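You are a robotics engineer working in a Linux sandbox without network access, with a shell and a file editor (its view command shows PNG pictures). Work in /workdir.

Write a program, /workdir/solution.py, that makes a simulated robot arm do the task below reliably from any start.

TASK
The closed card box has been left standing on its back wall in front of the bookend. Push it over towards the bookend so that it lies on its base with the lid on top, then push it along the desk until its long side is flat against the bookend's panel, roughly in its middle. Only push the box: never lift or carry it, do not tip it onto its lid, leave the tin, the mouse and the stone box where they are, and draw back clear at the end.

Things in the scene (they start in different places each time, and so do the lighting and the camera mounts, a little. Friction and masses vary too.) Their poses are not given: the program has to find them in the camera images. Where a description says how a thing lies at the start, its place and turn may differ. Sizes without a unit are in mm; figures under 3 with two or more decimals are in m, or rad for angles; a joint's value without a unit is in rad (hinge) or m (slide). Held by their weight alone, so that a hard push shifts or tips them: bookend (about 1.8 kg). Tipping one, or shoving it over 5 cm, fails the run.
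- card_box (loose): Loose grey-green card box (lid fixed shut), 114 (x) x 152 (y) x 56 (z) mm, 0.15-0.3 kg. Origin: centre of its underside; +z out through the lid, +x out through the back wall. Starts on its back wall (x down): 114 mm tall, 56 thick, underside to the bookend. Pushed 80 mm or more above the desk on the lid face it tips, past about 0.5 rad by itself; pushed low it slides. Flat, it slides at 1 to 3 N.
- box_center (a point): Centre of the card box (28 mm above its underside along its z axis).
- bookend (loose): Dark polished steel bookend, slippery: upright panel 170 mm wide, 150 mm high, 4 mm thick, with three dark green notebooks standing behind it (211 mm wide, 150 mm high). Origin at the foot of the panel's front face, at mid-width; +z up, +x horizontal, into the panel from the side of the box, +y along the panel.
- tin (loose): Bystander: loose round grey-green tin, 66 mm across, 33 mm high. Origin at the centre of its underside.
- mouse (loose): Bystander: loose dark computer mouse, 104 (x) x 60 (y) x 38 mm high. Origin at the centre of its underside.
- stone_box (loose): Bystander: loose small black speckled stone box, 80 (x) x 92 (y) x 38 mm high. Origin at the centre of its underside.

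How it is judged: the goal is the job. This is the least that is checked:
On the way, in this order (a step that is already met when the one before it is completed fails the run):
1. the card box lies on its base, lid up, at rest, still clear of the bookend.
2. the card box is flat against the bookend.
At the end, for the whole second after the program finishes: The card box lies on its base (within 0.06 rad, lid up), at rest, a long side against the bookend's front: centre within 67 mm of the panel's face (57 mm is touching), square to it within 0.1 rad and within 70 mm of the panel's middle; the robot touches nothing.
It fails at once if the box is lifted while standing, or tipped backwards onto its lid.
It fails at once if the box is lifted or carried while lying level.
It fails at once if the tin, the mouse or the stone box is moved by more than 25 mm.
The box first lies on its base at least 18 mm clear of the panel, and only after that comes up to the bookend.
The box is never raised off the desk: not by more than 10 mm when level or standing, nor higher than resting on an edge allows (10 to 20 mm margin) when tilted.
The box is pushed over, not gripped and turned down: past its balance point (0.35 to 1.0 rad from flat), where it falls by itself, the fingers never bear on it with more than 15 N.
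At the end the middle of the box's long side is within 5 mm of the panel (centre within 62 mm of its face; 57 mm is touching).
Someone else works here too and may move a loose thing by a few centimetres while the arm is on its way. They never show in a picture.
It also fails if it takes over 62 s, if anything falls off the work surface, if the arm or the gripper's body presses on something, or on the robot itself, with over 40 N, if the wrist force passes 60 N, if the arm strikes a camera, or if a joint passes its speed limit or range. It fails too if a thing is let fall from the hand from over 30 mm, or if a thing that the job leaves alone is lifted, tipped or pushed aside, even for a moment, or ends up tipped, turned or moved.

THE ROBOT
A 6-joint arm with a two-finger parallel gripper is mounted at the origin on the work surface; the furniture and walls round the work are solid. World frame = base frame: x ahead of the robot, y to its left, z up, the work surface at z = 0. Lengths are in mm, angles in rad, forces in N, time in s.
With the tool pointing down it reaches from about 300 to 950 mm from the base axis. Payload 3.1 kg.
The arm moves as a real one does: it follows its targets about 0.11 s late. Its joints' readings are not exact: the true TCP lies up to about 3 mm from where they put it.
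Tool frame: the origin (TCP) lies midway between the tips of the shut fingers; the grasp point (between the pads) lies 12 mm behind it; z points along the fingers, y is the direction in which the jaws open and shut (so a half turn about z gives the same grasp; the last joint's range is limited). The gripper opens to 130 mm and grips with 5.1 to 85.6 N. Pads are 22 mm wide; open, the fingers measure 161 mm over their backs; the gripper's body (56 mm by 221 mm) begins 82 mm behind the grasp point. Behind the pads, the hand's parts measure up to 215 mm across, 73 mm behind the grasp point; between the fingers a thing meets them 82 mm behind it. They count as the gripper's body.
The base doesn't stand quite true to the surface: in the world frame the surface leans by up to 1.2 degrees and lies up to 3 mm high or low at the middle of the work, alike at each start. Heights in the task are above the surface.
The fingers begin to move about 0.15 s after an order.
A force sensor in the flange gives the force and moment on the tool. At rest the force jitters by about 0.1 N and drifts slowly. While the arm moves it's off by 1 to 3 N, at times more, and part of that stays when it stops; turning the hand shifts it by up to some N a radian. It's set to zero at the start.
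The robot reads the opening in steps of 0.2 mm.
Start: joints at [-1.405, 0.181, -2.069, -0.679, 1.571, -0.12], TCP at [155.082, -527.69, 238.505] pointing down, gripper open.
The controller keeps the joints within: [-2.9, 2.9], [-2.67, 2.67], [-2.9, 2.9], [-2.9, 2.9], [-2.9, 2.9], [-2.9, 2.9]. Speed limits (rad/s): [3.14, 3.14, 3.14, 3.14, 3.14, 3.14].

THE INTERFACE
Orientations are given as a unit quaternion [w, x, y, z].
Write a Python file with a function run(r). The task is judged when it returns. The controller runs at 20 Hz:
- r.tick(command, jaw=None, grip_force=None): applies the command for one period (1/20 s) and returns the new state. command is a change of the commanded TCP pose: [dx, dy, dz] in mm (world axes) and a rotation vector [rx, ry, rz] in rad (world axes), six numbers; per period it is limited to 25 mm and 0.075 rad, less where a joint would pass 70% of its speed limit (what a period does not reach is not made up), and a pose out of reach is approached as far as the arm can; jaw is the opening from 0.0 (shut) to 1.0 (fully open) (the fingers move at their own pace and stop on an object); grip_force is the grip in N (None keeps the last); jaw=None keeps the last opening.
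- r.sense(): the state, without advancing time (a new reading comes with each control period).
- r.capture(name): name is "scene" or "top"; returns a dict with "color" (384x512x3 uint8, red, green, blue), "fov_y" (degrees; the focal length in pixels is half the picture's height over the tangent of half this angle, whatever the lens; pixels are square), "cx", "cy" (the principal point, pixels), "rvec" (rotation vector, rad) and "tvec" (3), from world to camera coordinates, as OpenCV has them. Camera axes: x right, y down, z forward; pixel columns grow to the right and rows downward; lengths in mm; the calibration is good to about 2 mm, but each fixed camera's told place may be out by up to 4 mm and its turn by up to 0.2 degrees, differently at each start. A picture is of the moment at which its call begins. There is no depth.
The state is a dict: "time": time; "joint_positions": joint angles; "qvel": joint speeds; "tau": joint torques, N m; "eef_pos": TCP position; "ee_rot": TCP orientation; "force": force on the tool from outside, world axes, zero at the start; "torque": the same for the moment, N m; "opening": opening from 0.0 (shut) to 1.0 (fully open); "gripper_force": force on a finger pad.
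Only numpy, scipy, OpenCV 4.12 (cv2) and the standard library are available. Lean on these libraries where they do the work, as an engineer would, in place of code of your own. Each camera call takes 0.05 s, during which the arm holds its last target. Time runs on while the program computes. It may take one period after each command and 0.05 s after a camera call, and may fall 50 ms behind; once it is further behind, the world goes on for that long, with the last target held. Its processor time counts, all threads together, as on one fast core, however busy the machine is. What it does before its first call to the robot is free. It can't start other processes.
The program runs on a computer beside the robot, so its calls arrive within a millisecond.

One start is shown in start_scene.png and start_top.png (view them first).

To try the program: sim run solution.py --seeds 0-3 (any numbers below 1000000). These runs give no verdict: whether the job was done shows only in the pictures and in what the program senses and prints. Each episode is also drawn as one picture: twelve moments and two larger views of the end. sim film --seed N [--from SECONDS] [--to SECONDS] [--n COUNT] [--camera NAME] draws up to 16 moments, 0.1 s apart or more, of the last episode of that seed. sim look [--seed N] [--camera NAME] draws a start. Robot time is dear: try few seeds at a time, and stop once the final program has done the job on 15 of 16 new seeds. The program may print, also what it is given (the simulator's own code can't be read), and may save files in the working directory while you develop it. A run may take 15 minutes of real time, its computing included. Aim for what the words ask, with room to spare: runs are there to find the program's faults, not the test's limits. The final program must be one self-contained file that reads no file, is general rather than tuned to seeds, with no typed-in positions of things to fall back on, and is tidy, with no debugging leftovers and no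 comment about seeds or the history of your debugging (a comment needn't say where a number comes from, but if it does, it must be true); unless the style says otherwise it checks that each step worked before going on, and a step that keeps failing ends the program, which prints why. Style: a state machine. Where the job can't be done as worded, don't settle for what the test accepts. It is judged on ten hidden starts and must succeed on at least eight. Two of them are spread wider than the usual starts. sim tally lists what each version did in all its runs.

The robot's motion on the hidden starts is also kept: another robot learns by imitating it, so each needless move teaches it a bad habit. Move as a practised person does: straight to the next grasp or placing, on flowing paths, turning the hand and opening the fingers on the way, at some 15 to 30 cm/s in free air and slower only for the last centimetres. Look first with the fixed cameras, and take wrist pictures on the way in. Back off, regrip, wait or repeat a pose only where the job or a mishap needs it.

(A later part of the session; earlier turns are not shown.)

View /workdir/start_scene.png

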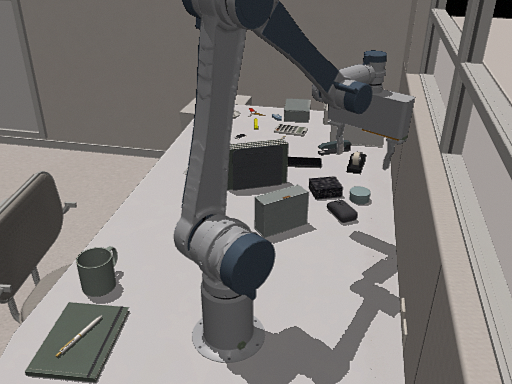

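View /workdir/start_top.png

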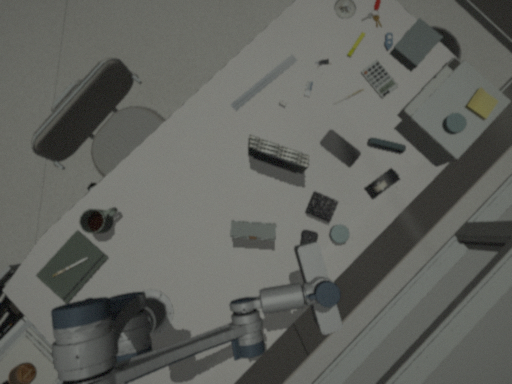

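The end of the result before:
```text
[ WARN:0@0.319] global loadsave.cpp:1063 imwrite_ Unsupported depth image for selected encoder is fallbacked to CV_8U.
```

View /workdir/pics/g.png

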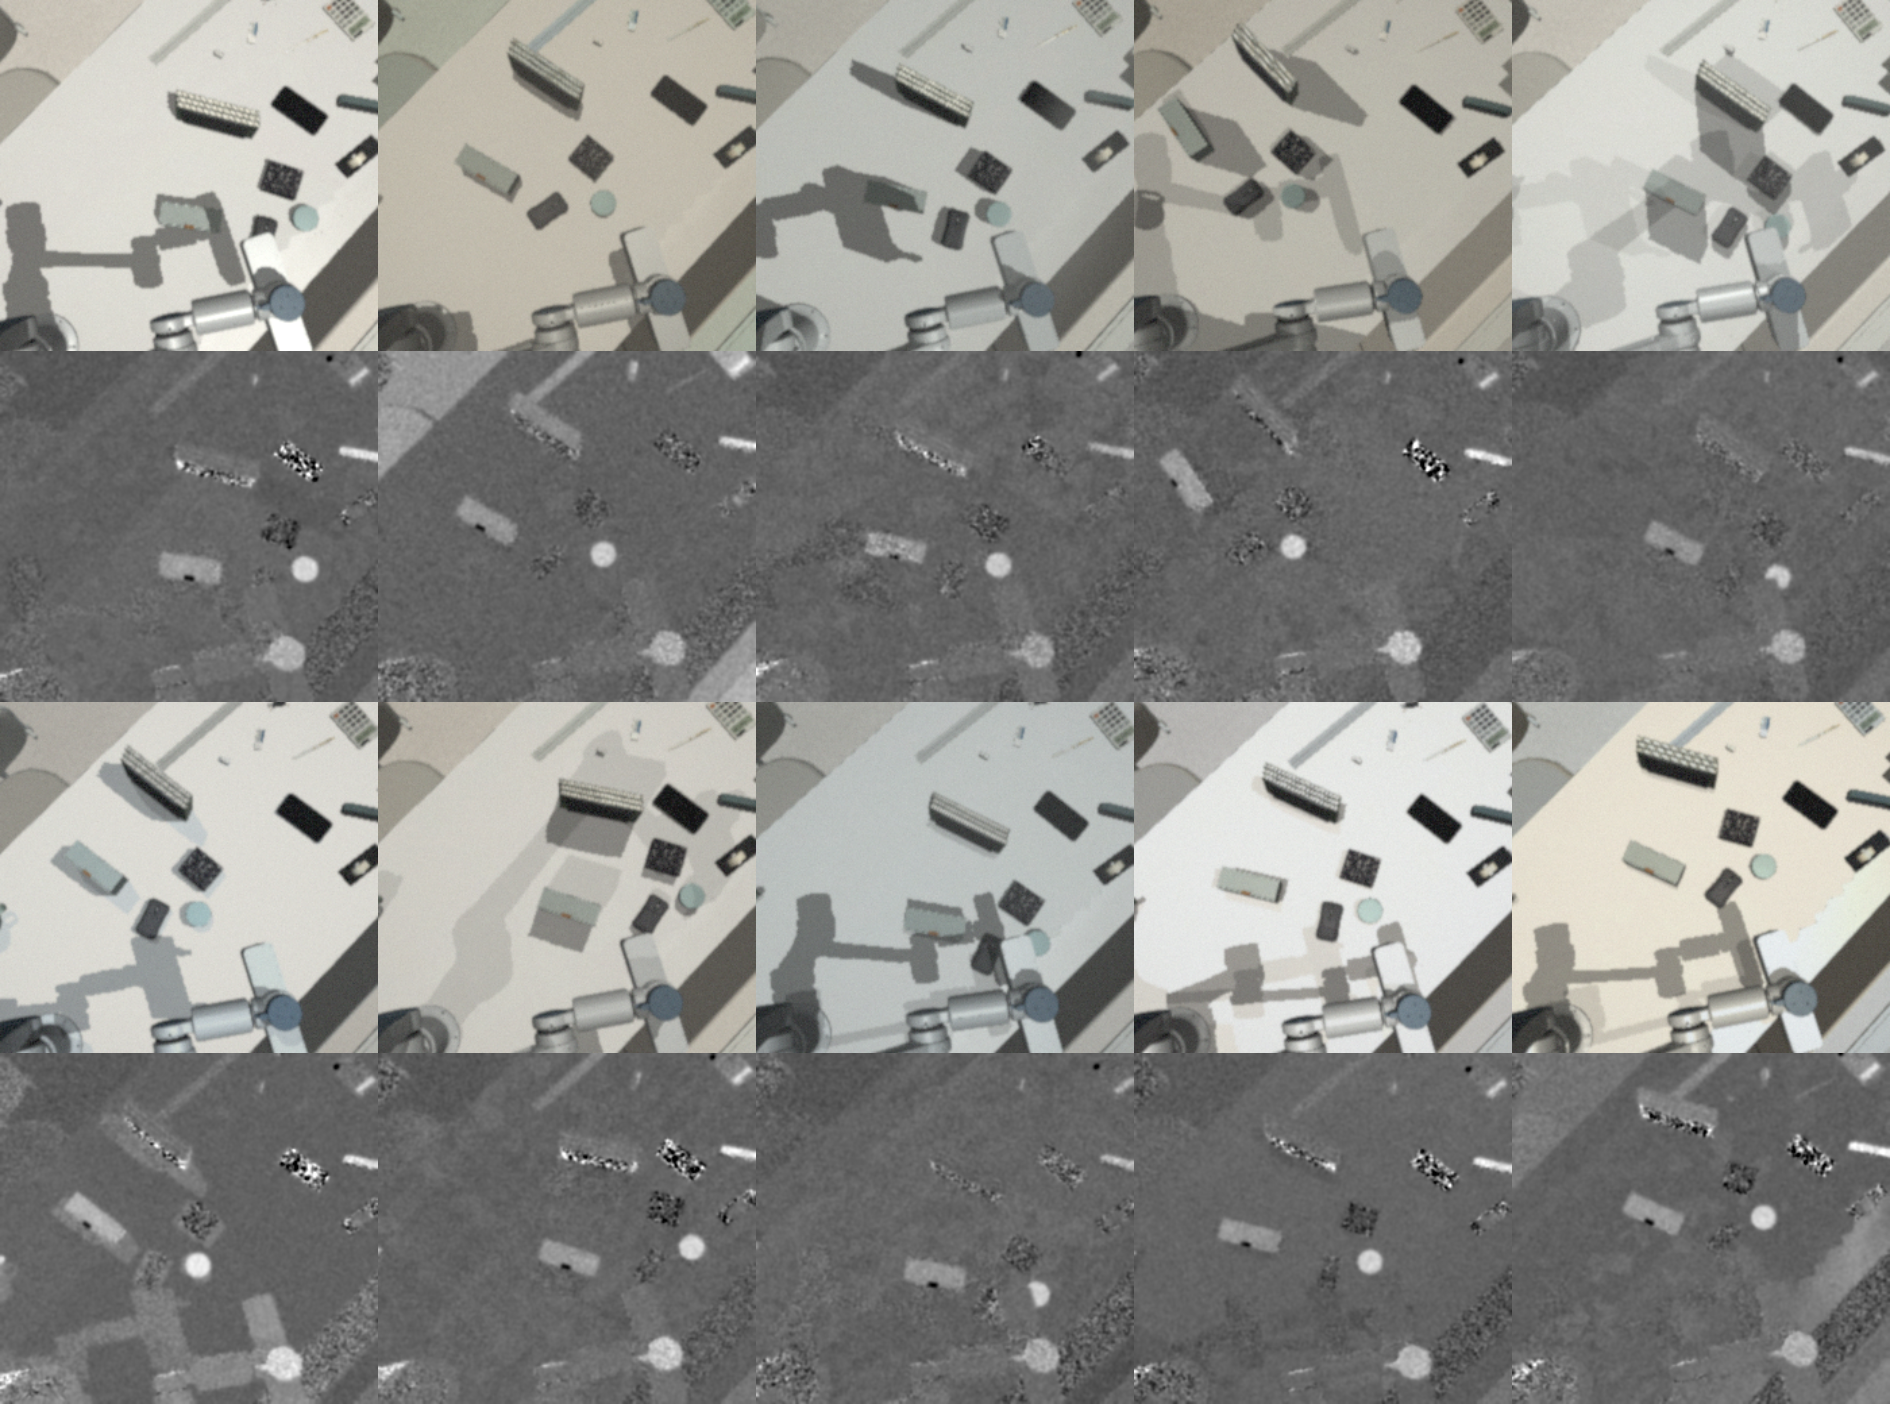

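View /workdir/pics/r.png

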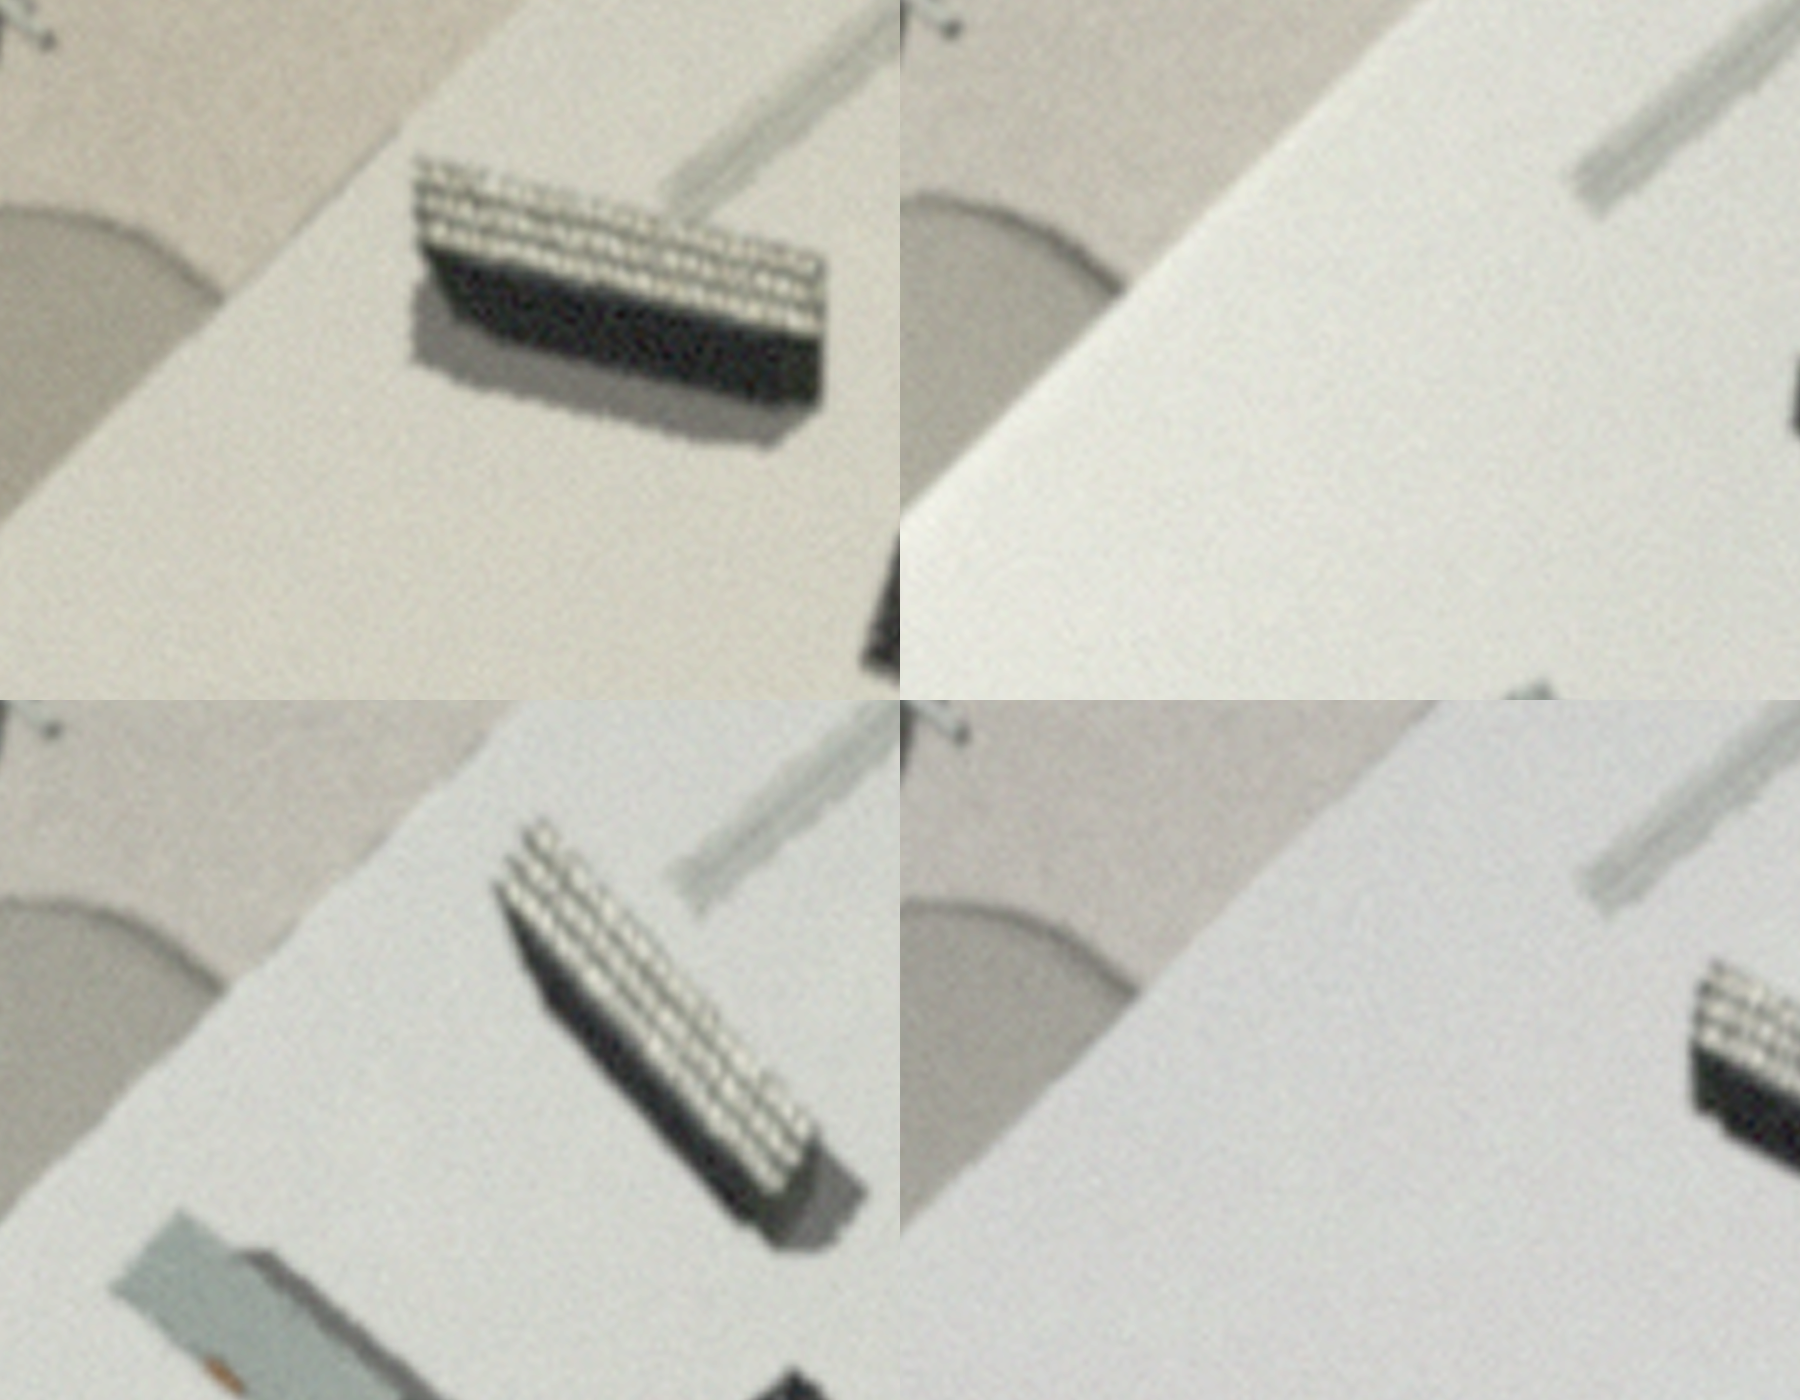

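```bash
cd /workdir; python3 - <<'E'
import cv2,numpy as np,pickle,glob
# profile of bookend top in rectified frame
o=[]
for f in sorted(glob.glob('data/g_*.pkl')):
    c=pickle.load(open(f,'rb'))['top']
    R=cv2.Rodrigues(c['rvec'])[0]; fo=192/np.tan(np.radians(c['fov_y']/2)); K=np.array([[fo,0,c['cx']],[0,fo,c['cy']],[0,0,1]])
    H=K@np.c_[R[:,0],R[:,1],R[:,2]*150+c['tvec']]
    L=c['color'].astype(np.float32).mean(2)
    def rect(x,y,a,w,h,res):
        A=np.array([[np.cos(a),-np.sin(a),x],[np.sin(a),np.cos(a),y],[0,0,1]])@np.array([[res,0,-w*res/2],[0,res,-h*res/2],[0,0,1]])
        return cv2.warpPerspective(L,H@A,(w,h),flags=cv2.WARP_INVERSE_MAP|cv2.INTER_CUBIC)
    best=(-1,)
    u=(np.arange(40)-20)*2.
    t=np.where(abs(u)<21,np.cos(u/14*2*np.pi)*.3+.7,np.where(u<0,0,np.where(u<24,.5,.9)));T=np.tile(t[4:34],(100,1)).astype(np.float32)
    for a in np.arange(-1.1,.1,.01):
        im=rect(600,-200,a,250,300,2); m=cv2.matchTemplate(im,T,cv2.TM_CCOEFF_NORMED); _,v,_,p=cv2.minMaxLoc(m)
        if v>best[0]:
            q=np.array([p[0]+16-125,p[1]+50-150])*2; best=(v,600+np.cos(a)*q[0]-np.sin(a)*q[1],-200+np.sin(a)*q[0]+np.cos(a)*q[1],a)
    print(best); im=rect(*best[1:],480,900,1/3); o.append(im)
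    print(np.round(im[250:650].mean(0)[60:360:6]).astype(int))
cv2.imwrite('pics/r.png',np.clip(np.hstack(o)*1.7,0,255).astype(np.uint8))
E
```

View /workdir/pics/r.png

```text
(0.8814099431037903, np.float64(674.5434209713305), np.float64(-265.59937796878114), np.float64(-0.23999999999999932))
[ 53  42  33  28  26  26  25  25  26  26  24  24  26  26  25  26  30  36
  45  57  74  92 106 113 110  99  89  88  95 104 109 107  98  90  89  97
 106 111 110 108 109 114 119 122 122 122 122 122 122 121]
(0.7035842537879944, np.float64(579.2522830572859), np.float64(-468.27137797697503), np.float64(-0.8099999999999998))
[133 132 128 120 104  83  62  46  39  36  35  34  33  32  31  30  32  37
  45  55  70  87 102 112 115 109  98  91  94 104 113 114 107  96  91  96
 107 116 116 110 102  97  94  94  95  96  99 104 113 122]
(0.8510109186172485, np.float64(642.870314216562), np.float64(-282.13486567209594), np.float64(-0.8499999999999999))
[130 130 130 130 130 130 128 122 109  88  65  46  36  32  31  32  36  43
  54  68  86 102 115 120 117 107  97  96 105 114 118 115 105  96  98 108
 118 122 119 116 117 122 127 129 130 130 130 130 130 130]
(0.8048758506774902, np.float64(608.761586088542), np.float64(-430.0418105675859), np.float64(-0.47999999999999954))
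[129 122 107  86  63  44  32  28  25  25  26  26  26  26  25  26  29  35
  45  58  75  94 108 116 115 107  97  93  99 108 114 113 105  96  94 100
 110 115 115 113 114 119 125 129 131 131 131 131 131 131]
```

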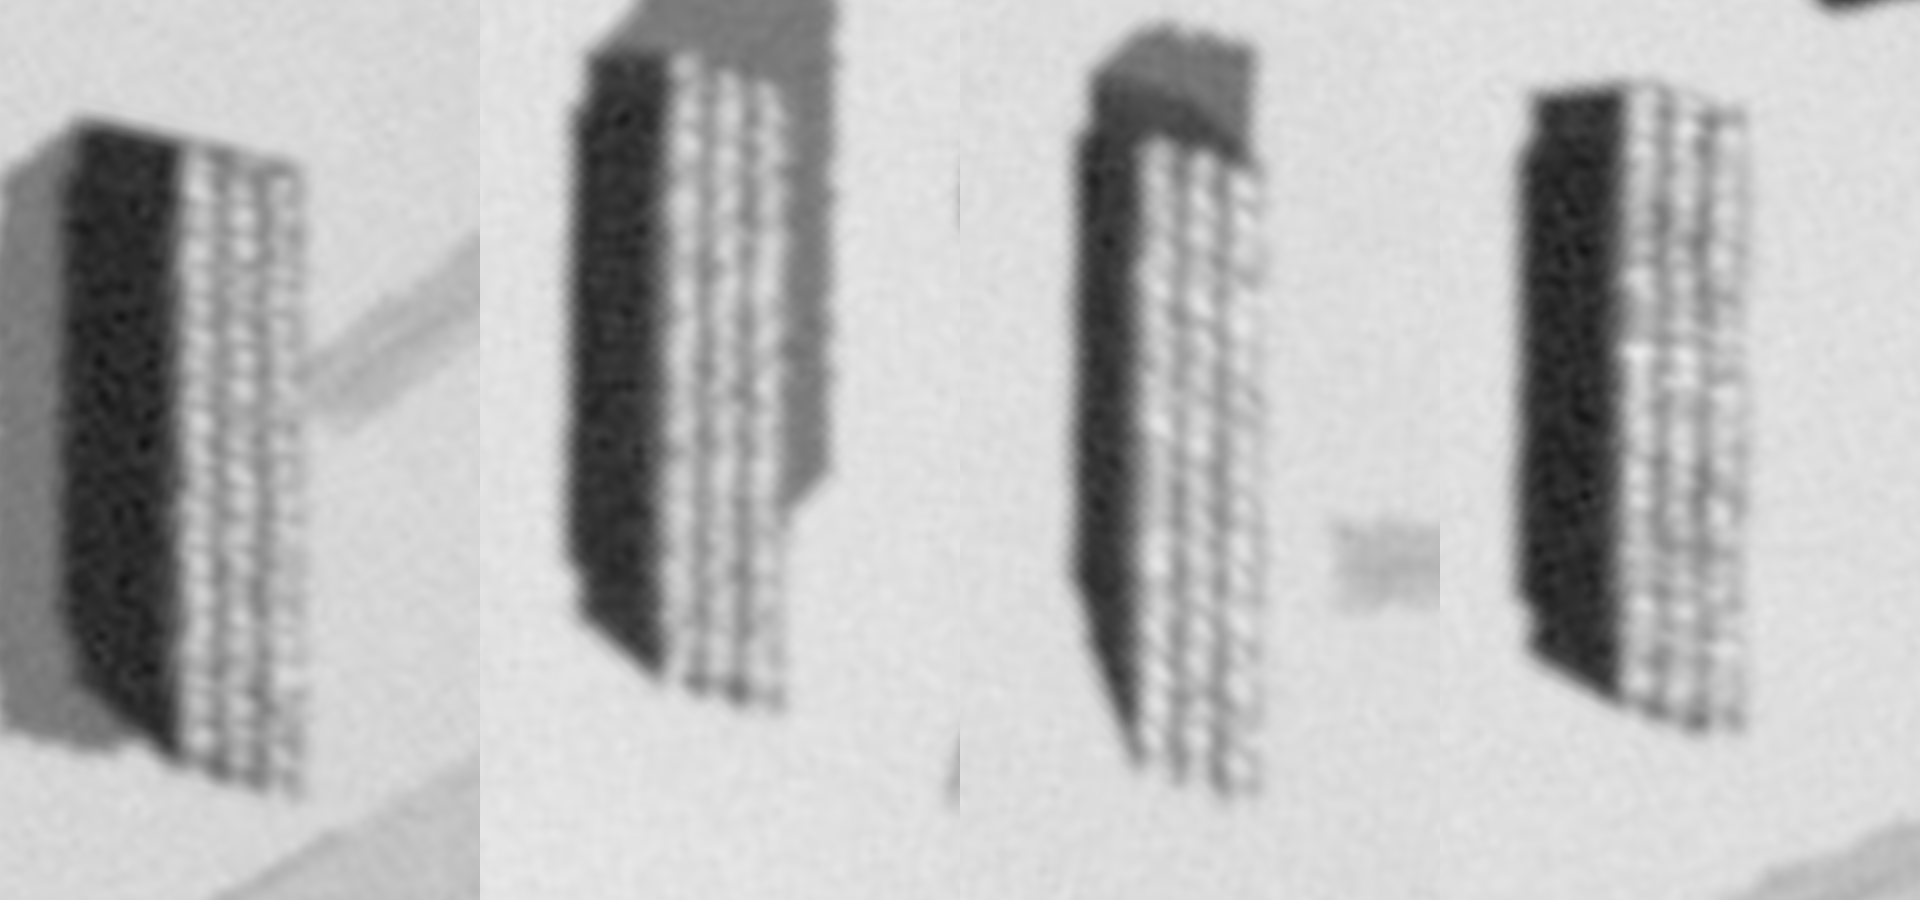

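```bash
cd /workdir; cat > dev/vision.py <<'E'
import cv2
import numpy as np
from scipy.spatial.transform import Rotation

cv2.setNumThreads(1)

# Poses on the desk are (x, y, heading) in mm and rad. The heading of the box and of
# the bookend is the direction of pushing: from the box towards the panel.
BOX_DEPTH, BOX_WIDTH, BOX_HEIGHT = 114.0, 152.0, 56.0
STANDING = (BOX_HEIGHT, BOX_WIDTH, BOX_DEPTH)
LYING = (BOX_DEPTH, BOX_WIDTH, BOX_HEIGHT)
PANEL_WIDTH, PANEL_THICKNESS, BOOKEND_HEIGHT = 170.0, 4.0, 150.0
BOOK_WIDTH, BOOK_THICKNESS, BOOK_STAGGER = 211.0, 14.0, 4.0
BOX_GREENNESS = 0.04


def wrap(angle):
    return (angle + np.pi) % (2 * np.pi) - np.pi


def turn(angle):
    c, s = np.cos(angle), np.sin(angle)
    return np.array([[c, -s], [s, c]])


def compose(frame, local):
    """The world pose of a pose given in `frame`."""
    return np.r_[frame[:2] + turn(frame[2]) @ np.asarray(local[:2]), frame[2] + local[2]]


def relative(frame, pose):
    """A world pose as seen from `frame`."""
    return np.r_[turn(-frame[2]) @ (pose[:2] - frame[:2]), wrap(pose[2] - frame[2])]


def cuboid(xs, ys, zs):
    return np.array([(x, y, z) for x in xs for y in ys for z in zs], float)


def fill_hull(image, points, value):
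    hull = cv2.convexHull(np.round(points * 16).astype(np.int32))
    cv2.fillConvexPoly(image, hull, value, shift=4)


def band_pass(image, mm_per_pixel):
    return image - cv2.GaussianBlur(image, (0, 0), 9.0 / mm_per_pixel)


def peak_offset(left, middle, right):
    """Where a parabola through three samples peaks, in steps from the middle one."""
    curvature = left - 2 * middle + right
    return 0.5 * (left - right) / curvature if curvature < 0 else 0.0


class View:
    """One picture of the top camera, and the matching of drawn models against it."""

    def __init__(self, picture):
        colour = picture["color"].astype(np.float32)
        focal = colour.shape[0] / 2 / np.tan(np.radians(picture["fov_y"]) / 2)
        lens = np.array([[focal, 0, picture["cx"]], [0, focal, picture["cy"]], [0, 0, 1]])
        rotation = cv2.Rodrigues(np.asarray(picture["rvec"], float))[0]
        self.projection = lens @ np.c_[rotation, picture["tvec"]]
        self.eye = -rotation.T @ picture["tvec"]
        self.centre = (self.eye - rotation[2] * self.eye[2] / rotation[2, 2])[:2]

        # The bare desk fills most of the middle of the picture and serves as white.
        rows, cols = colour.shape[:2]
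        middle = colour[rows // 4:3 * rows // 4:3, cols // 3:2 * cols // 3:3].reshape(-1, 3)
        level = middle.sum(1)
        low, high = np.percentile(level, [45, 85])
        white = middle[(level >= low) & (level <= high)].mean(0)
        red, green, blue = cv2.split(cv2.GaussianBlur(colour, (0, 0), 0.6))
        red, green, blue = red / white[0], green / white[1], blue / white[2]
        self.light = (red + green + blue) / 3
        # Greenness does not change in shadow, nor between warm and cool light.
        self.greenness = (green - 0.7 * red - 0.3 * blue) / np.maximum(self.light, 0.1)

    def plan_view(self, field, pose, z, half, step):
        """`field` resampled on the plane at height z, in the axes of `pose`."""
        count = np.round(np.asarray(half) / step).astype(int)
        to_world = np.zeros((4, 3))
        to_world[:2, :2] = turn(pose[2]) * step
        to_world[:, 2] = np.r_[pose[:2] - to_world[:2, :2] @ count, z, 1]
        return cv2.warpPerspective(field, self.projection @ to_world, tuple(2 * count + 1),
                                   flags=cv2.INTER_LINEAR | cv2.WARP_INVERSE_MAP)

    def draw(self, parts, background, pose, z, half, step):
        """The plan view that convex `parts` (corners, shade) placed at `pose` would give."""
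        fine = 4
        count = np.round(np.asarray(half) / step).astype(int)
        canvas = np.full(fine * (2 * count[::-1] + 1), background, np.float32)
        eye = relative(pose, self.eye)[:2]
        for corners, shade in parts:
            scale = (self.eye[2] - z) / (self.eye[2] - corners[:, 2:])
            seen = eye + (corners[:, :2] - eye) * scale
            fill_hull(canvas, (seen / step + count + 0.5) * fine - 0.5, shade)
        return cv2.resize(canvas, tuple(2 * count + 1), interpolation=cv2.INTER_AREA)

    def match(self, field, template, method, pose, z, step, reach, sweep, turns):
        """The best pose of `template` within `reach` mm and `sweep` rad of `pose`, and its score."""
        half = np.array(template.shape[::-1]) // 2 * step + reach
        angles = np.linspace(-sweep, sweep, turns)
        maps = [cv2.matchTemplate(self.plan_view(field, pose + (0, 0, a), z, half, step), template, method)
                for a in angles]
        peaks = [self.peak(m) for m in maps]
        scores = [score for _, score in peaks]
        best = int(np.argmax(scores))
        angle = angles[best]
        if 0 < best < turns - 1:
            angle += peak_offset(*scores[best - 1:best + 2]) * (angles[1] - angles[0])
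        shift = turn(pose[2] + angles[best]) @ peaks[best][0] * step
        return pose + np.r_[shift, angle], scores[best]

    @staticmethod
    def peak(scores):
        _, score, _, (col, row) = cv2.minMaxLoc(scores)
        place = np.array([col, row]) - np.array(scores.shape[::-1]) // 2 + 0.0
        for axis, (line, i) in enumerate(((scores[row], col), (scores[:, col], row))):
            if 0 < i < len(line) - 1:
                offset = peak_offset(*line[i - 1:i + 2])
                place[axis] += offset
                score += offset * (line[i + 1] - line[i - 1]) / 4
        return place, score

    # -- bookend: three pale stripes of page edges beside the dark panel

    def bookend_template(self, pose, step):
        dark, pale, top = 0.2, 1.0, BOOKEND_HEIGHT
        parts = [(cuboid((0, PANEL_THICKNESS), (-PANEL_WIDTH / 2, PANEL_WIDTH / 2), (0, top)), dark)]
        pages = []
        for i in range(3):
            xs = PANEL_THICKNESS + BOOK_THICKNESS * np.array([i, i + 1])
            ys = BOOK_STAGGER * i + BOOK_WIDTH * np.array([-0.5, 0.5])
            parts.append((cuboid(xs, ys, (0, top)), dark))
            pages.append((cuboid(xs + (1.8, -1.8), ys + (1.8, -1.8), (top,)), pale))
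        image = self.draw(parts + pages, 1.0, pose, top, (62, 135), step)
        return band_pass(cv2.GaussianBlur(image, (0, 0), 3.5 / step), step)

    def match_bookend(self, pose, step, reach, sweep, turns):
        mm_per_pixel = (self.eye[2] - BOOKEND_HEIGHT) / np.linalg.norm(self.projection[0, :2])
        return self.match(band_pass(self.light, mm_per_pixel), self.bookend_template(pose, step),
                          cv2.TM_CCOEFF_NORMED, pose, BOOKEND_HEIGHT, step, reach, sweep, turns)

    def track_bookend(self, pose):
        pose, _ = self.match_bookend(pose, 3.0, 60, 0.3, 11)
        return self.match_bookend(pose, 2.0, 10, 0.04, 5)

    def find_bookend(self):
        bearing = np.arctan2(self.centre[1], self.centre[0])
        ahead = compose(np.r_[self.centre, bearing], (150, 0, 0))
        pose, _ = self.match_bookend(ahead, 4.0, 400, 1.2, 41)
        return self.track_bookend(pose)

    # -- box: a faintly green silhouette

    def box_evidence(self):
        """Per pixel: towards +1 for the box's colour, towards -1 for any other."""
        share = self.greenness / BOX_GREENNESS
        evidence = np.clip(np.minimum(2 * share - 1, 7 - 3 * share), -1.3, 1.3)
        return evidence * np.clip(self.light / 0.35, 0, 1) ** 2

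    def box_template(self, size, pose, step):
        x, y, z = size[0] / 2, size[1] / 2, size[2]
        image = self.draw([(cuboid((-x, x), (-y, y), (0, z)), 1.0)], 0.0, pose, z, (x + 36, y + 36), step)
        return image / image.sum()

    def match_box(self, evidence, size, pose, step, reach, sweep, turns):
        inside = self.box_template(size, pose, step)
        rim = cv2.dilate(inside, np.ones((2 * int(10 / step) + 1,) * 2, np.uint8)) - inside
        return self.match(evidence, inside - rim, cv2.TM_CCORR, pose, size[2], step, reach, sweep, turns)

    def track_box(self, size, pose):
        evidence = self.box_evidence()
        pose, _ = self.match_box(evidence, size, pose, 4.0, 60, 0.36, 10)
        return self.match_box(evidence, size, pose, 2.0, 10, 0.08, 7)

    def find_box(self, bookend):
        before = compose(bookend, (-280, 0, 0))
        pose, _ = self.match_box(self.box_evidence(), STANDING, before, 4.0, 200, 0.8, 17)
        return self.track_box(STANDING, pose)
E
cat > dev/tv.py <<'E'
import sys,glob,pickle,time; sys.path.insert(0,'dev')
from vision import *
cal=pickle.load(open(sorted(glob.glob('data/g_*.pkl'))[0],'rb'))['top']
def proj(v,pose,c):
    w=np.c_[pose[:2]+c[:,:2]@turn(pose[2]).T,c[:,2],np.ones(len(c))]@v.projection.T
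    return w[:,:2]/w[:,2:]
ims=[];T=[]
for f in sorted(glob.glob('looks/top_*.png')):
    p=dict(cal,color=cv2.imread(f)[...,::-1].copy())
    t=time.process_time(); v=View(p); t1=time.process_time(); b,sb=v.find_bookend(); x,sx=v.find_box(b); t2=time.process_time()
    v.track_bookend(b); t3=time.process_time(); v.track_box(STANDING,x); t4=time.process_time()
    print(f[10:-4],np.round(b,2),'%.2f'%sb,np.round(x,2),'%.2f'%sx,'rel',np.round(relative(b,x),2),'r %.0f'%np.hypot(*x[:2]),np.round(np.diff([t,t1,t2,t3,t4])*1000))
    im=cv2.resize(np.clip(p['color'][...,::-1]*1.6,0,255).astype(np.uint8),None,fx=2,fy=2,interpolation=cv2.INTER_CUBIC)
    for pose,c in((b,cuboid((0,46),(-105,105),(150,))),(b,cuboid((0,),(-85,85),(0,))),(x,cuboid((-28,28),(-76,76),(114,)))):
        cv2.polylines(im,[cv2.convexHull(np.round(((proj(v,pose,c)+.5)*2-.5)*16).astype(np.int32))],True,(0,0,255),1,cv2.LINE_AA,4)
    ims.append(im[150:550,260:700])
for k in range(len(ims)//20):
  cv2.imwrite('pics/m%d.png'%k,np.vstack([np.hstack(ims[20*k+5*j:20*k+5*j+5]) for j in range(4)]))
E
python3 -c "
import numpy as np;np.set_printoptions(suppress=True);exec(open('dev/tv.py').read())"
```

View /workdir/pics/m0.png

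```text
10 [ 602.79 -261.41   -0.76] 0.85 [ 408.45 -118.46   -0.56] 0.74 rel [-239.49  -29.18    0.2 ] r 425 [ 29. 117.  13.   9.]
11 [ 557.44 -789.58   -0.46] 0.30 [  78.54 -602.68   -1.15] 0.49 rel [-512.18  -44.11   -0.69] r 608 [ 4. 75. 14.  9.]
12 [ 592.45 -322.37   -0.8 ] 0.80 [ 411.61 -156.9    -1.02] 0.90 rel [-244.7   -14.32   -0.22] r 441 [ 2. 77. 14.  9.]
13 [ 671.11 -228.21   -0.68] 0.88 [494.39 -37.1   -0.98] 0.71 rel [-257.66   36.94   -0.3 ] r 496 [ 2. 75. 14.  9.]
14 [ 516.39 -447.87   -0.28] 0.88 [ 283.56 -382.98   -0.16] 1.04 rel [-241.68   -2.2     0.12] r 477 [ 2. 76. 13.  9.]
15 [ 588.1  -795.15   -0.45] 0.26 [  77.33 -583.7     0.07] 0.54 rel [-551.93  -31.08    0.52] r 589 [ 2. 78. 14.  9.]
16 [ 607.94 -299.25   -0.65] 0.76 [ 396.53 -184.43   -0.43] 0.96 rel [-237.8   -36.45    0.22] r 437 [ 3. 76. 13.  9.]
17 [ 621.77 -322.81   -0.61] 0.73 [ 406.69 -180.79   -0.55] 0.89 rel [-257.6    -8.08    0.06] r 445 [ 2. 79. 14.  9.]
18 [ 584.8  -786.24   -0.45] 0.27 [  91.82 -569.77    0.08] 0.57 rel [-538.13  -17.6     0.52] r 577 [ 2. 76. 13.  9.]
19 [ 626.26 -264.63   -0.82] 0.87 [464.37 -78.77  -0.79] 0.71 rel [-246.34    8.42    0.03] r 471 [ 2. 75. 14.  9.]
20 [ 566.79 -345.86   -0.52] 0.79 [ 336.75 -257.59   -0.21] 0.89 rel [-243.58  -37.13    0.31] r 424 [ 4. 77. 13.  9.]
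21 [ 553.65 -766.87   -0.48] 0.27 [  89.85 -552.52   -0.86] 0.46 rel [-510.48  -21.66   -0.39] r 560 [ 2. 75. 13.  9.]
22 [ 577.11 -329.22   -0.46] 0.84 [ 373.32 -197.18   -0.26] 0.82 rel [-241.17   28.27    0.2 ] r 422 [ 2. 77. 13.  9.]
23 [ 578.89 -758.22   -0.5 ] 0.29 [ 119.78 -564.25   -1.21] 0.45 rel [-495.68  -52.07   -0.7 ] r 577 [ 3. 75. 14.  9.]
24 [ 620.86 -385.18   -0.55] 0.78 [ 417.29 -250.92   -0.79] 1.08 rel [-243.71    8.82   -0.24] r 487 [ 2. 76. 16. 10.]
25 [ 562.74 -452.53   -0.65] 0.80 [ 345.79 -315.26   -0.49] 0.76 rel [-255.7   -22.93    0.17] r 468 [ 2. 77. 14.  9.]
26 [ 658.65 -300.29   -0.41] 0.85 [ 450.82 -199.2    -0.59] 0.82 rel [-230.87   10.71   -0.18] r 493 [ 4. 75. 13.  9.]
27 [ 532.86 -399.14   -0.69] 0.74 [ 367.31 -241.17   -0.85] 0.99 rel [-228.21   16.81   -0.16] r 439 [ 2. 75. 13.  9.]
28 [ 598.36 -320.96   -0.83] 0.82 [ 411.61 -140.86   -0.55] 1.05 rel [-258.91  -16.77    0.28] r 435 [ 2. 78. 13.  9.]
29 [ 523.26 -399.74   -0.7 ] 0.88 [ 311.69 -256.23   -0.77] 1.05 rel [-254.21  -27.08   -0.07] r 403 [ 3. 75. 13.  9.]
30 [ 559.01 -407.5    -0.51] 0.79 [ 369.05 -271.85   -0.74] 0.85 rel [-232.     25.75   -0.23] r 458 [ 2. 78. 13.  9.]
31 [ 632.37 -386.65   -0.57] 0.77 [ 421.45 -279.46   -0.77] 1.06 rel [-235.31  -24.62   -0.19] r 506 [ 2. 76. 14.  9.]
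32 [ 589.37 -365.55   -0.66] 0.85 [ 414.69 -202.61   -0.57] 1.26 rel [-237.96   20.92    0.1 ] r 462 [ 4. 76. 13.  9.]
33 [ 608.27 -291.45   -0.7 ] 0.77 [ 416.44 -146.83   -0.69] 1.20 rel [-239.84  -13.7     0.01] r 442 [ 2. 76. 14.  9.]
34 [ 656.32 -235.13   -0.43] 0.73 [ 436.71 -127.96   -0.15] 0.79 rel [-244.3     6.01    0.27] r 455 [ 2. 78. 14.  9.]
35 [ 540.53 -388.84   -0.26] 0.89 [ 286.69 -355.83    0.  ] 0.85 rel [-253.81  -33.27    0.26] r 457 [ 4. 74. 13.  9.]
36 [ 542.98 -400.36   -0.6 ] 0.74 [ 345.42 -267.06   -0.38] 0.27 rel [-238.31   -2.18    0.22] r 437 [ 2. 75. 14.  9.]
37 [ 563.83 -364.87   -0.43] 0.84 [ 342.52 -256.06   -0.69] 1.11 rel [-246.53    6.25   -0.25] r 428 [ 2. 76. 13.  9.]
38 [ 572.13 -452.35   -0.46] 0.85 [ 352.77 -372.09   -0.46] 0.94 rel [-232.29  -24.61   -0.  ] r 513 [ 4. 75. 13.  9.]
39 [ 578.21 -365.43   -0.66] 0.83 [ 401.95 -201.64   -0.81] 0.93 rel [-239.63   21.66   -0.16] r 450 [ 2. 73. 13.  9.]
40 [ 613.86 -362.65   -0.85] 0.85 [ 479.98 -161.74   -0.95] 0.85 rel [-239.45   30.88   -0.09] r 506 [ 2. 77. 14.  9.]
41 [ 591.11 -215.24   -0.35] 0.75 [ 368.94 -147.03   -0.28] 0.93 rel [-232.04  -13.01    0.07] r 397 [ 4. 77. 14. 10.]
42 [ 547.48 -362.42   -0.45] 0.76 [ 328.43 -230.17   -0.27] 0.85 rel [-254.71   24.39    0.17] r 401 [ 2. 77. 13. 10.]
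43 [ 659.66 -322.74   -0.31] 0.81 [ 427.7  -262.08   -0.43] 0.97 rel [-239.39  -13.39   -0.12] r 502 [ 2. 77. 14. 10.]
44 [ 555.65 -465.84   -0.23] 0.76 [ 313.55 -385.8    -0.32] 0.99 rel [-253.95   23.04   -0.1 ] r 497 [ 4. 78. 14. 10.]
45 [ 593.25 -364.48   -0.33] 0.78 [ 368.88 -269.63   -0.28] 1.00 rel [-243.02   16.78    0.05] r 457 [ 2. 78. 14. 10.]
46 [ 192.96 -167.2     0.03] 0.24 [ -73.31 -332.72   -0.41] 0.26 rel [-271.35 -157.05   -0.44] r 341 [ 2. 80. 14. 10.]
47 [ 606.05 -805.3    -0.34] 0.26 [  86.5  -595.29    0.04] 0.55 rel [-559.88   23.74    0.38] r 602 [ 4. 77. 14.  9.]
48 [ 544.22 -361.48   -0.4 ] 0.73 [ 333.14 -251.39   -0.39] 1.04 rel [-237.33   18.62    0.01] r 417 [ 2. 77. 14.  9.]
49 [ 500.02 -434.6    -0.49] 0.88 [ 274.35 -355.25   -0.19] 0.87 rel [-236.37  -36.82    0.3 ] r 449 [ 2. 79. 14.  9.]
```

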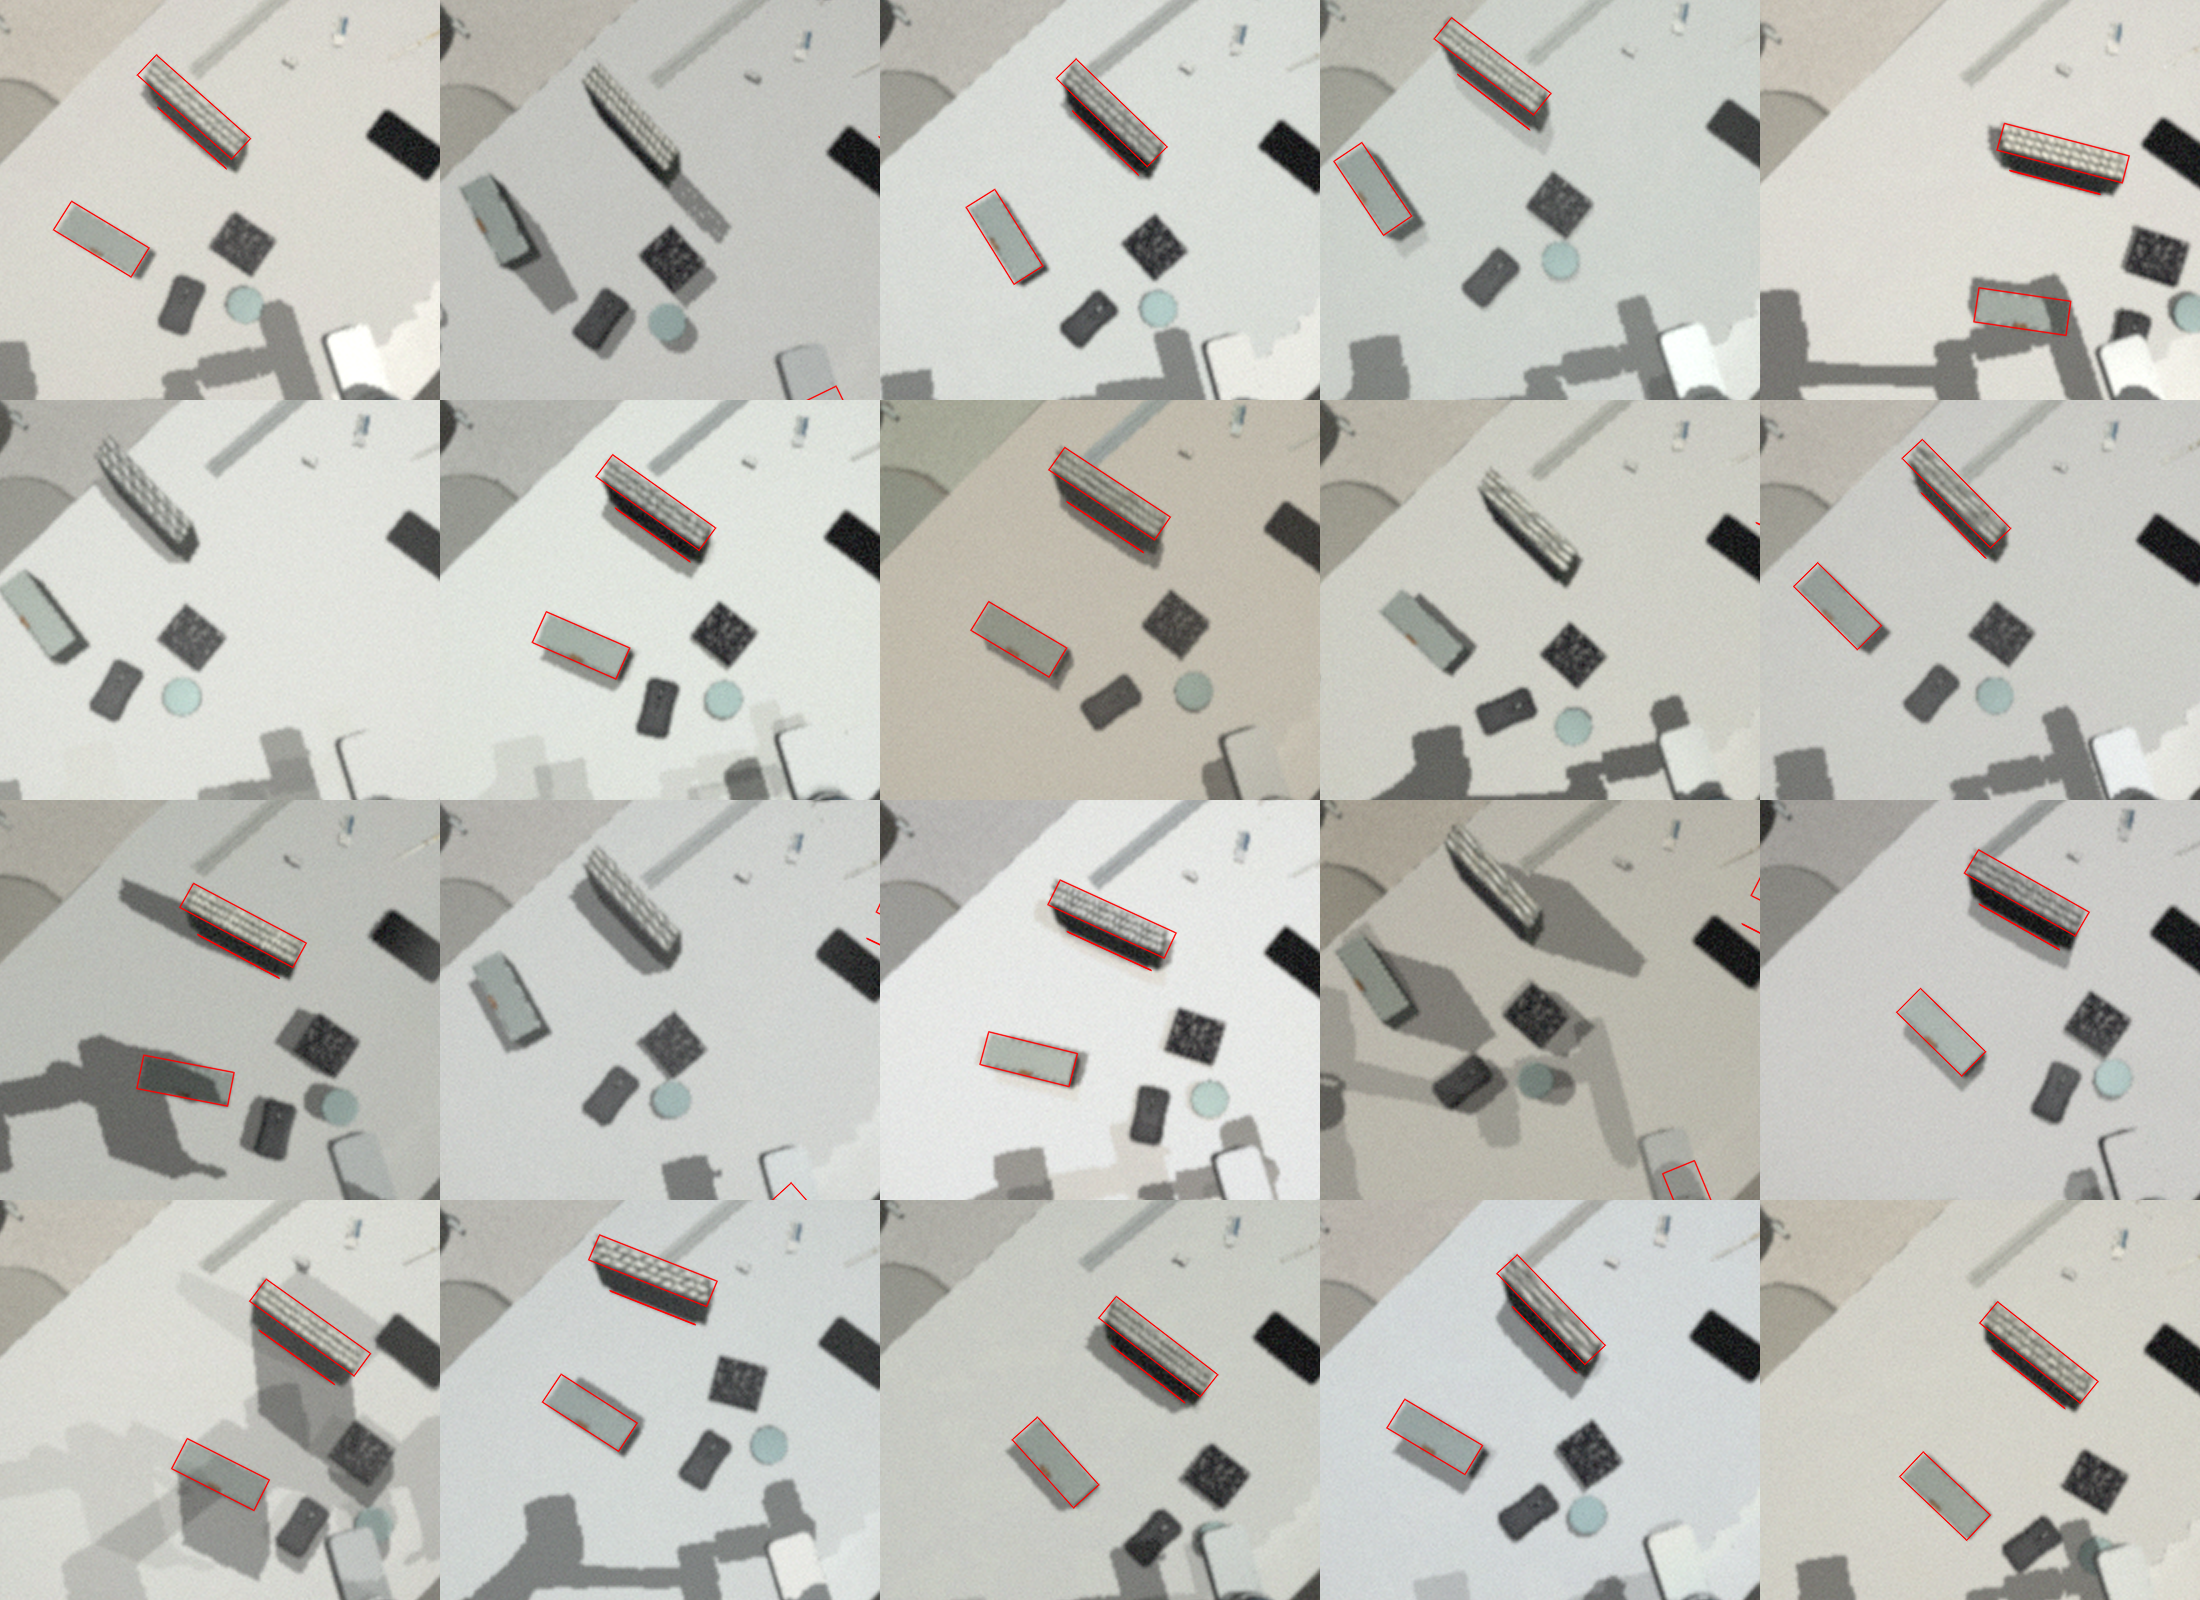

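```bash
cd /workdir; python3 - <<'E'
s=open('dev/vision.py').read()
old=s[s.index("    def find_bookend"):s.index("    # -- box:")]
new='''    def find_bookend(self):
        """Search the desk tile by tile, since the panel's look depends on where it stands."""
        ahead = np.r_[self.centre, np.arctan2(self.centre[1], self.centre[0])]
        tiles = [compose(ahead, (x, y, 0)) for x in (0, 200, 400) for y in (-300, -100, 100, 300)]
        guesses = sorted((self.match_bookend(tile, 4.0, 112, 1.0, 26) for tile in tiles), key=lambda g: -g[1])
        return max((self.track_bookend(pose) for pose, _ in guesses[:5]), key=lambda g: g[1])

'''
open('dev/vision.py','w').write(s.replace(old,new))
E
python3 -c "
import numpy as np;np.set_printoptions(suppress=True);exec(open('dev/tv.py').read())" | awk '{print}' | egrep "^(11|15|18|21|23|36|46|47|10)"
python3 - <<'E'
import sys,glob,pickle; sys.path.insert(0,'dev')
from vision import *
cal=pickle.load(open(sorted(glob.glob('data/g_*.pkl'))[0],'rb'))['top']
o=[]
for s in(36,46,10,13):
    p=dict(cal,color=cv2.imread('looks/top_%d.png'%s)[...,::-1].copy());v=View(p)
    g=cv2.GaussianBlur(v.greenness,(0,0),1)
    o.append(np.vstack([p['color'][70:330,120:400,::-1]*1.6,np.dstack([100+g[70:330,120:400]*2000]*3)]))
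cv2.imwrite('pics/g.png',cv2.resize(np.clip(np.hstack(o),0,255).astype(np.uint8),None,fx=1.6,fy=1.6))
E
```

View /workdir/pics/g.png

```text
10 [ 602.94 -261.28   -0.76] 0.84 [ 408.43 -118.48   -0.56] 0.74 rel [-239.46  -29.76    0.2 ] r 425 [ 18. 242.  14.   9.]
11 [ 586.74 -253.6    -0.87] 0.90 [442.71 -37.58  -1.11] 0.87 rel [-257.99   29.22   -0.24] r 444 [  4. 154.  14.   9.]
15 [ 630.55 -178.16   -0.84] 0.78 [453.    -8.36  -0.93] 0.80 rel [-244.91  -19.19   -0.09] r 453 [  2. 158.  14.  10.]
18 [ 580.18 -282.41   -0.81] 0.90 [ 424.88 -118.76   -0.74] 0.95 rel [-225.6    -0.05    0.07] r 441 [  2. 165.  15.  10.]
21 [ 618.01 -255.02   -0.85] 0.72 [485.38 -54.61  -1.07] 0.64 rel [-238.02   33.24   -0.23] r 488 [  2. 170.  15.  10.]
23 [ 656.73 -225.69   -0.83] 0.87 [512.8  -32.32  -1.  ] 0.96 rel [-239.82   24.3    -0.17] r 514 [  4. 162.  14.  10.]
36 [ 543.12 -400.15   -0.6 ] 0.74 [ 345.42 -267.07   -0.38] 0.27 rel [-238.31   -2.36    0.22] r 437 [  2. 167.  14.  10.]
46 [ 652.68 -433.23   -0.45] 0.85 [ 431.36 -359.1    -0.28] 0.93 rel [-231.53  -29.56    0.17] r 561 [  2. 166.  14.  10.]
47 [ 593.65 -320.5    -0.77] 0.89 [ 417.63 -169.79   -0.54] 0.94 rel [-231.27  -14.52    0.23] r 451 [  4. 165.  14.  10.]
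```

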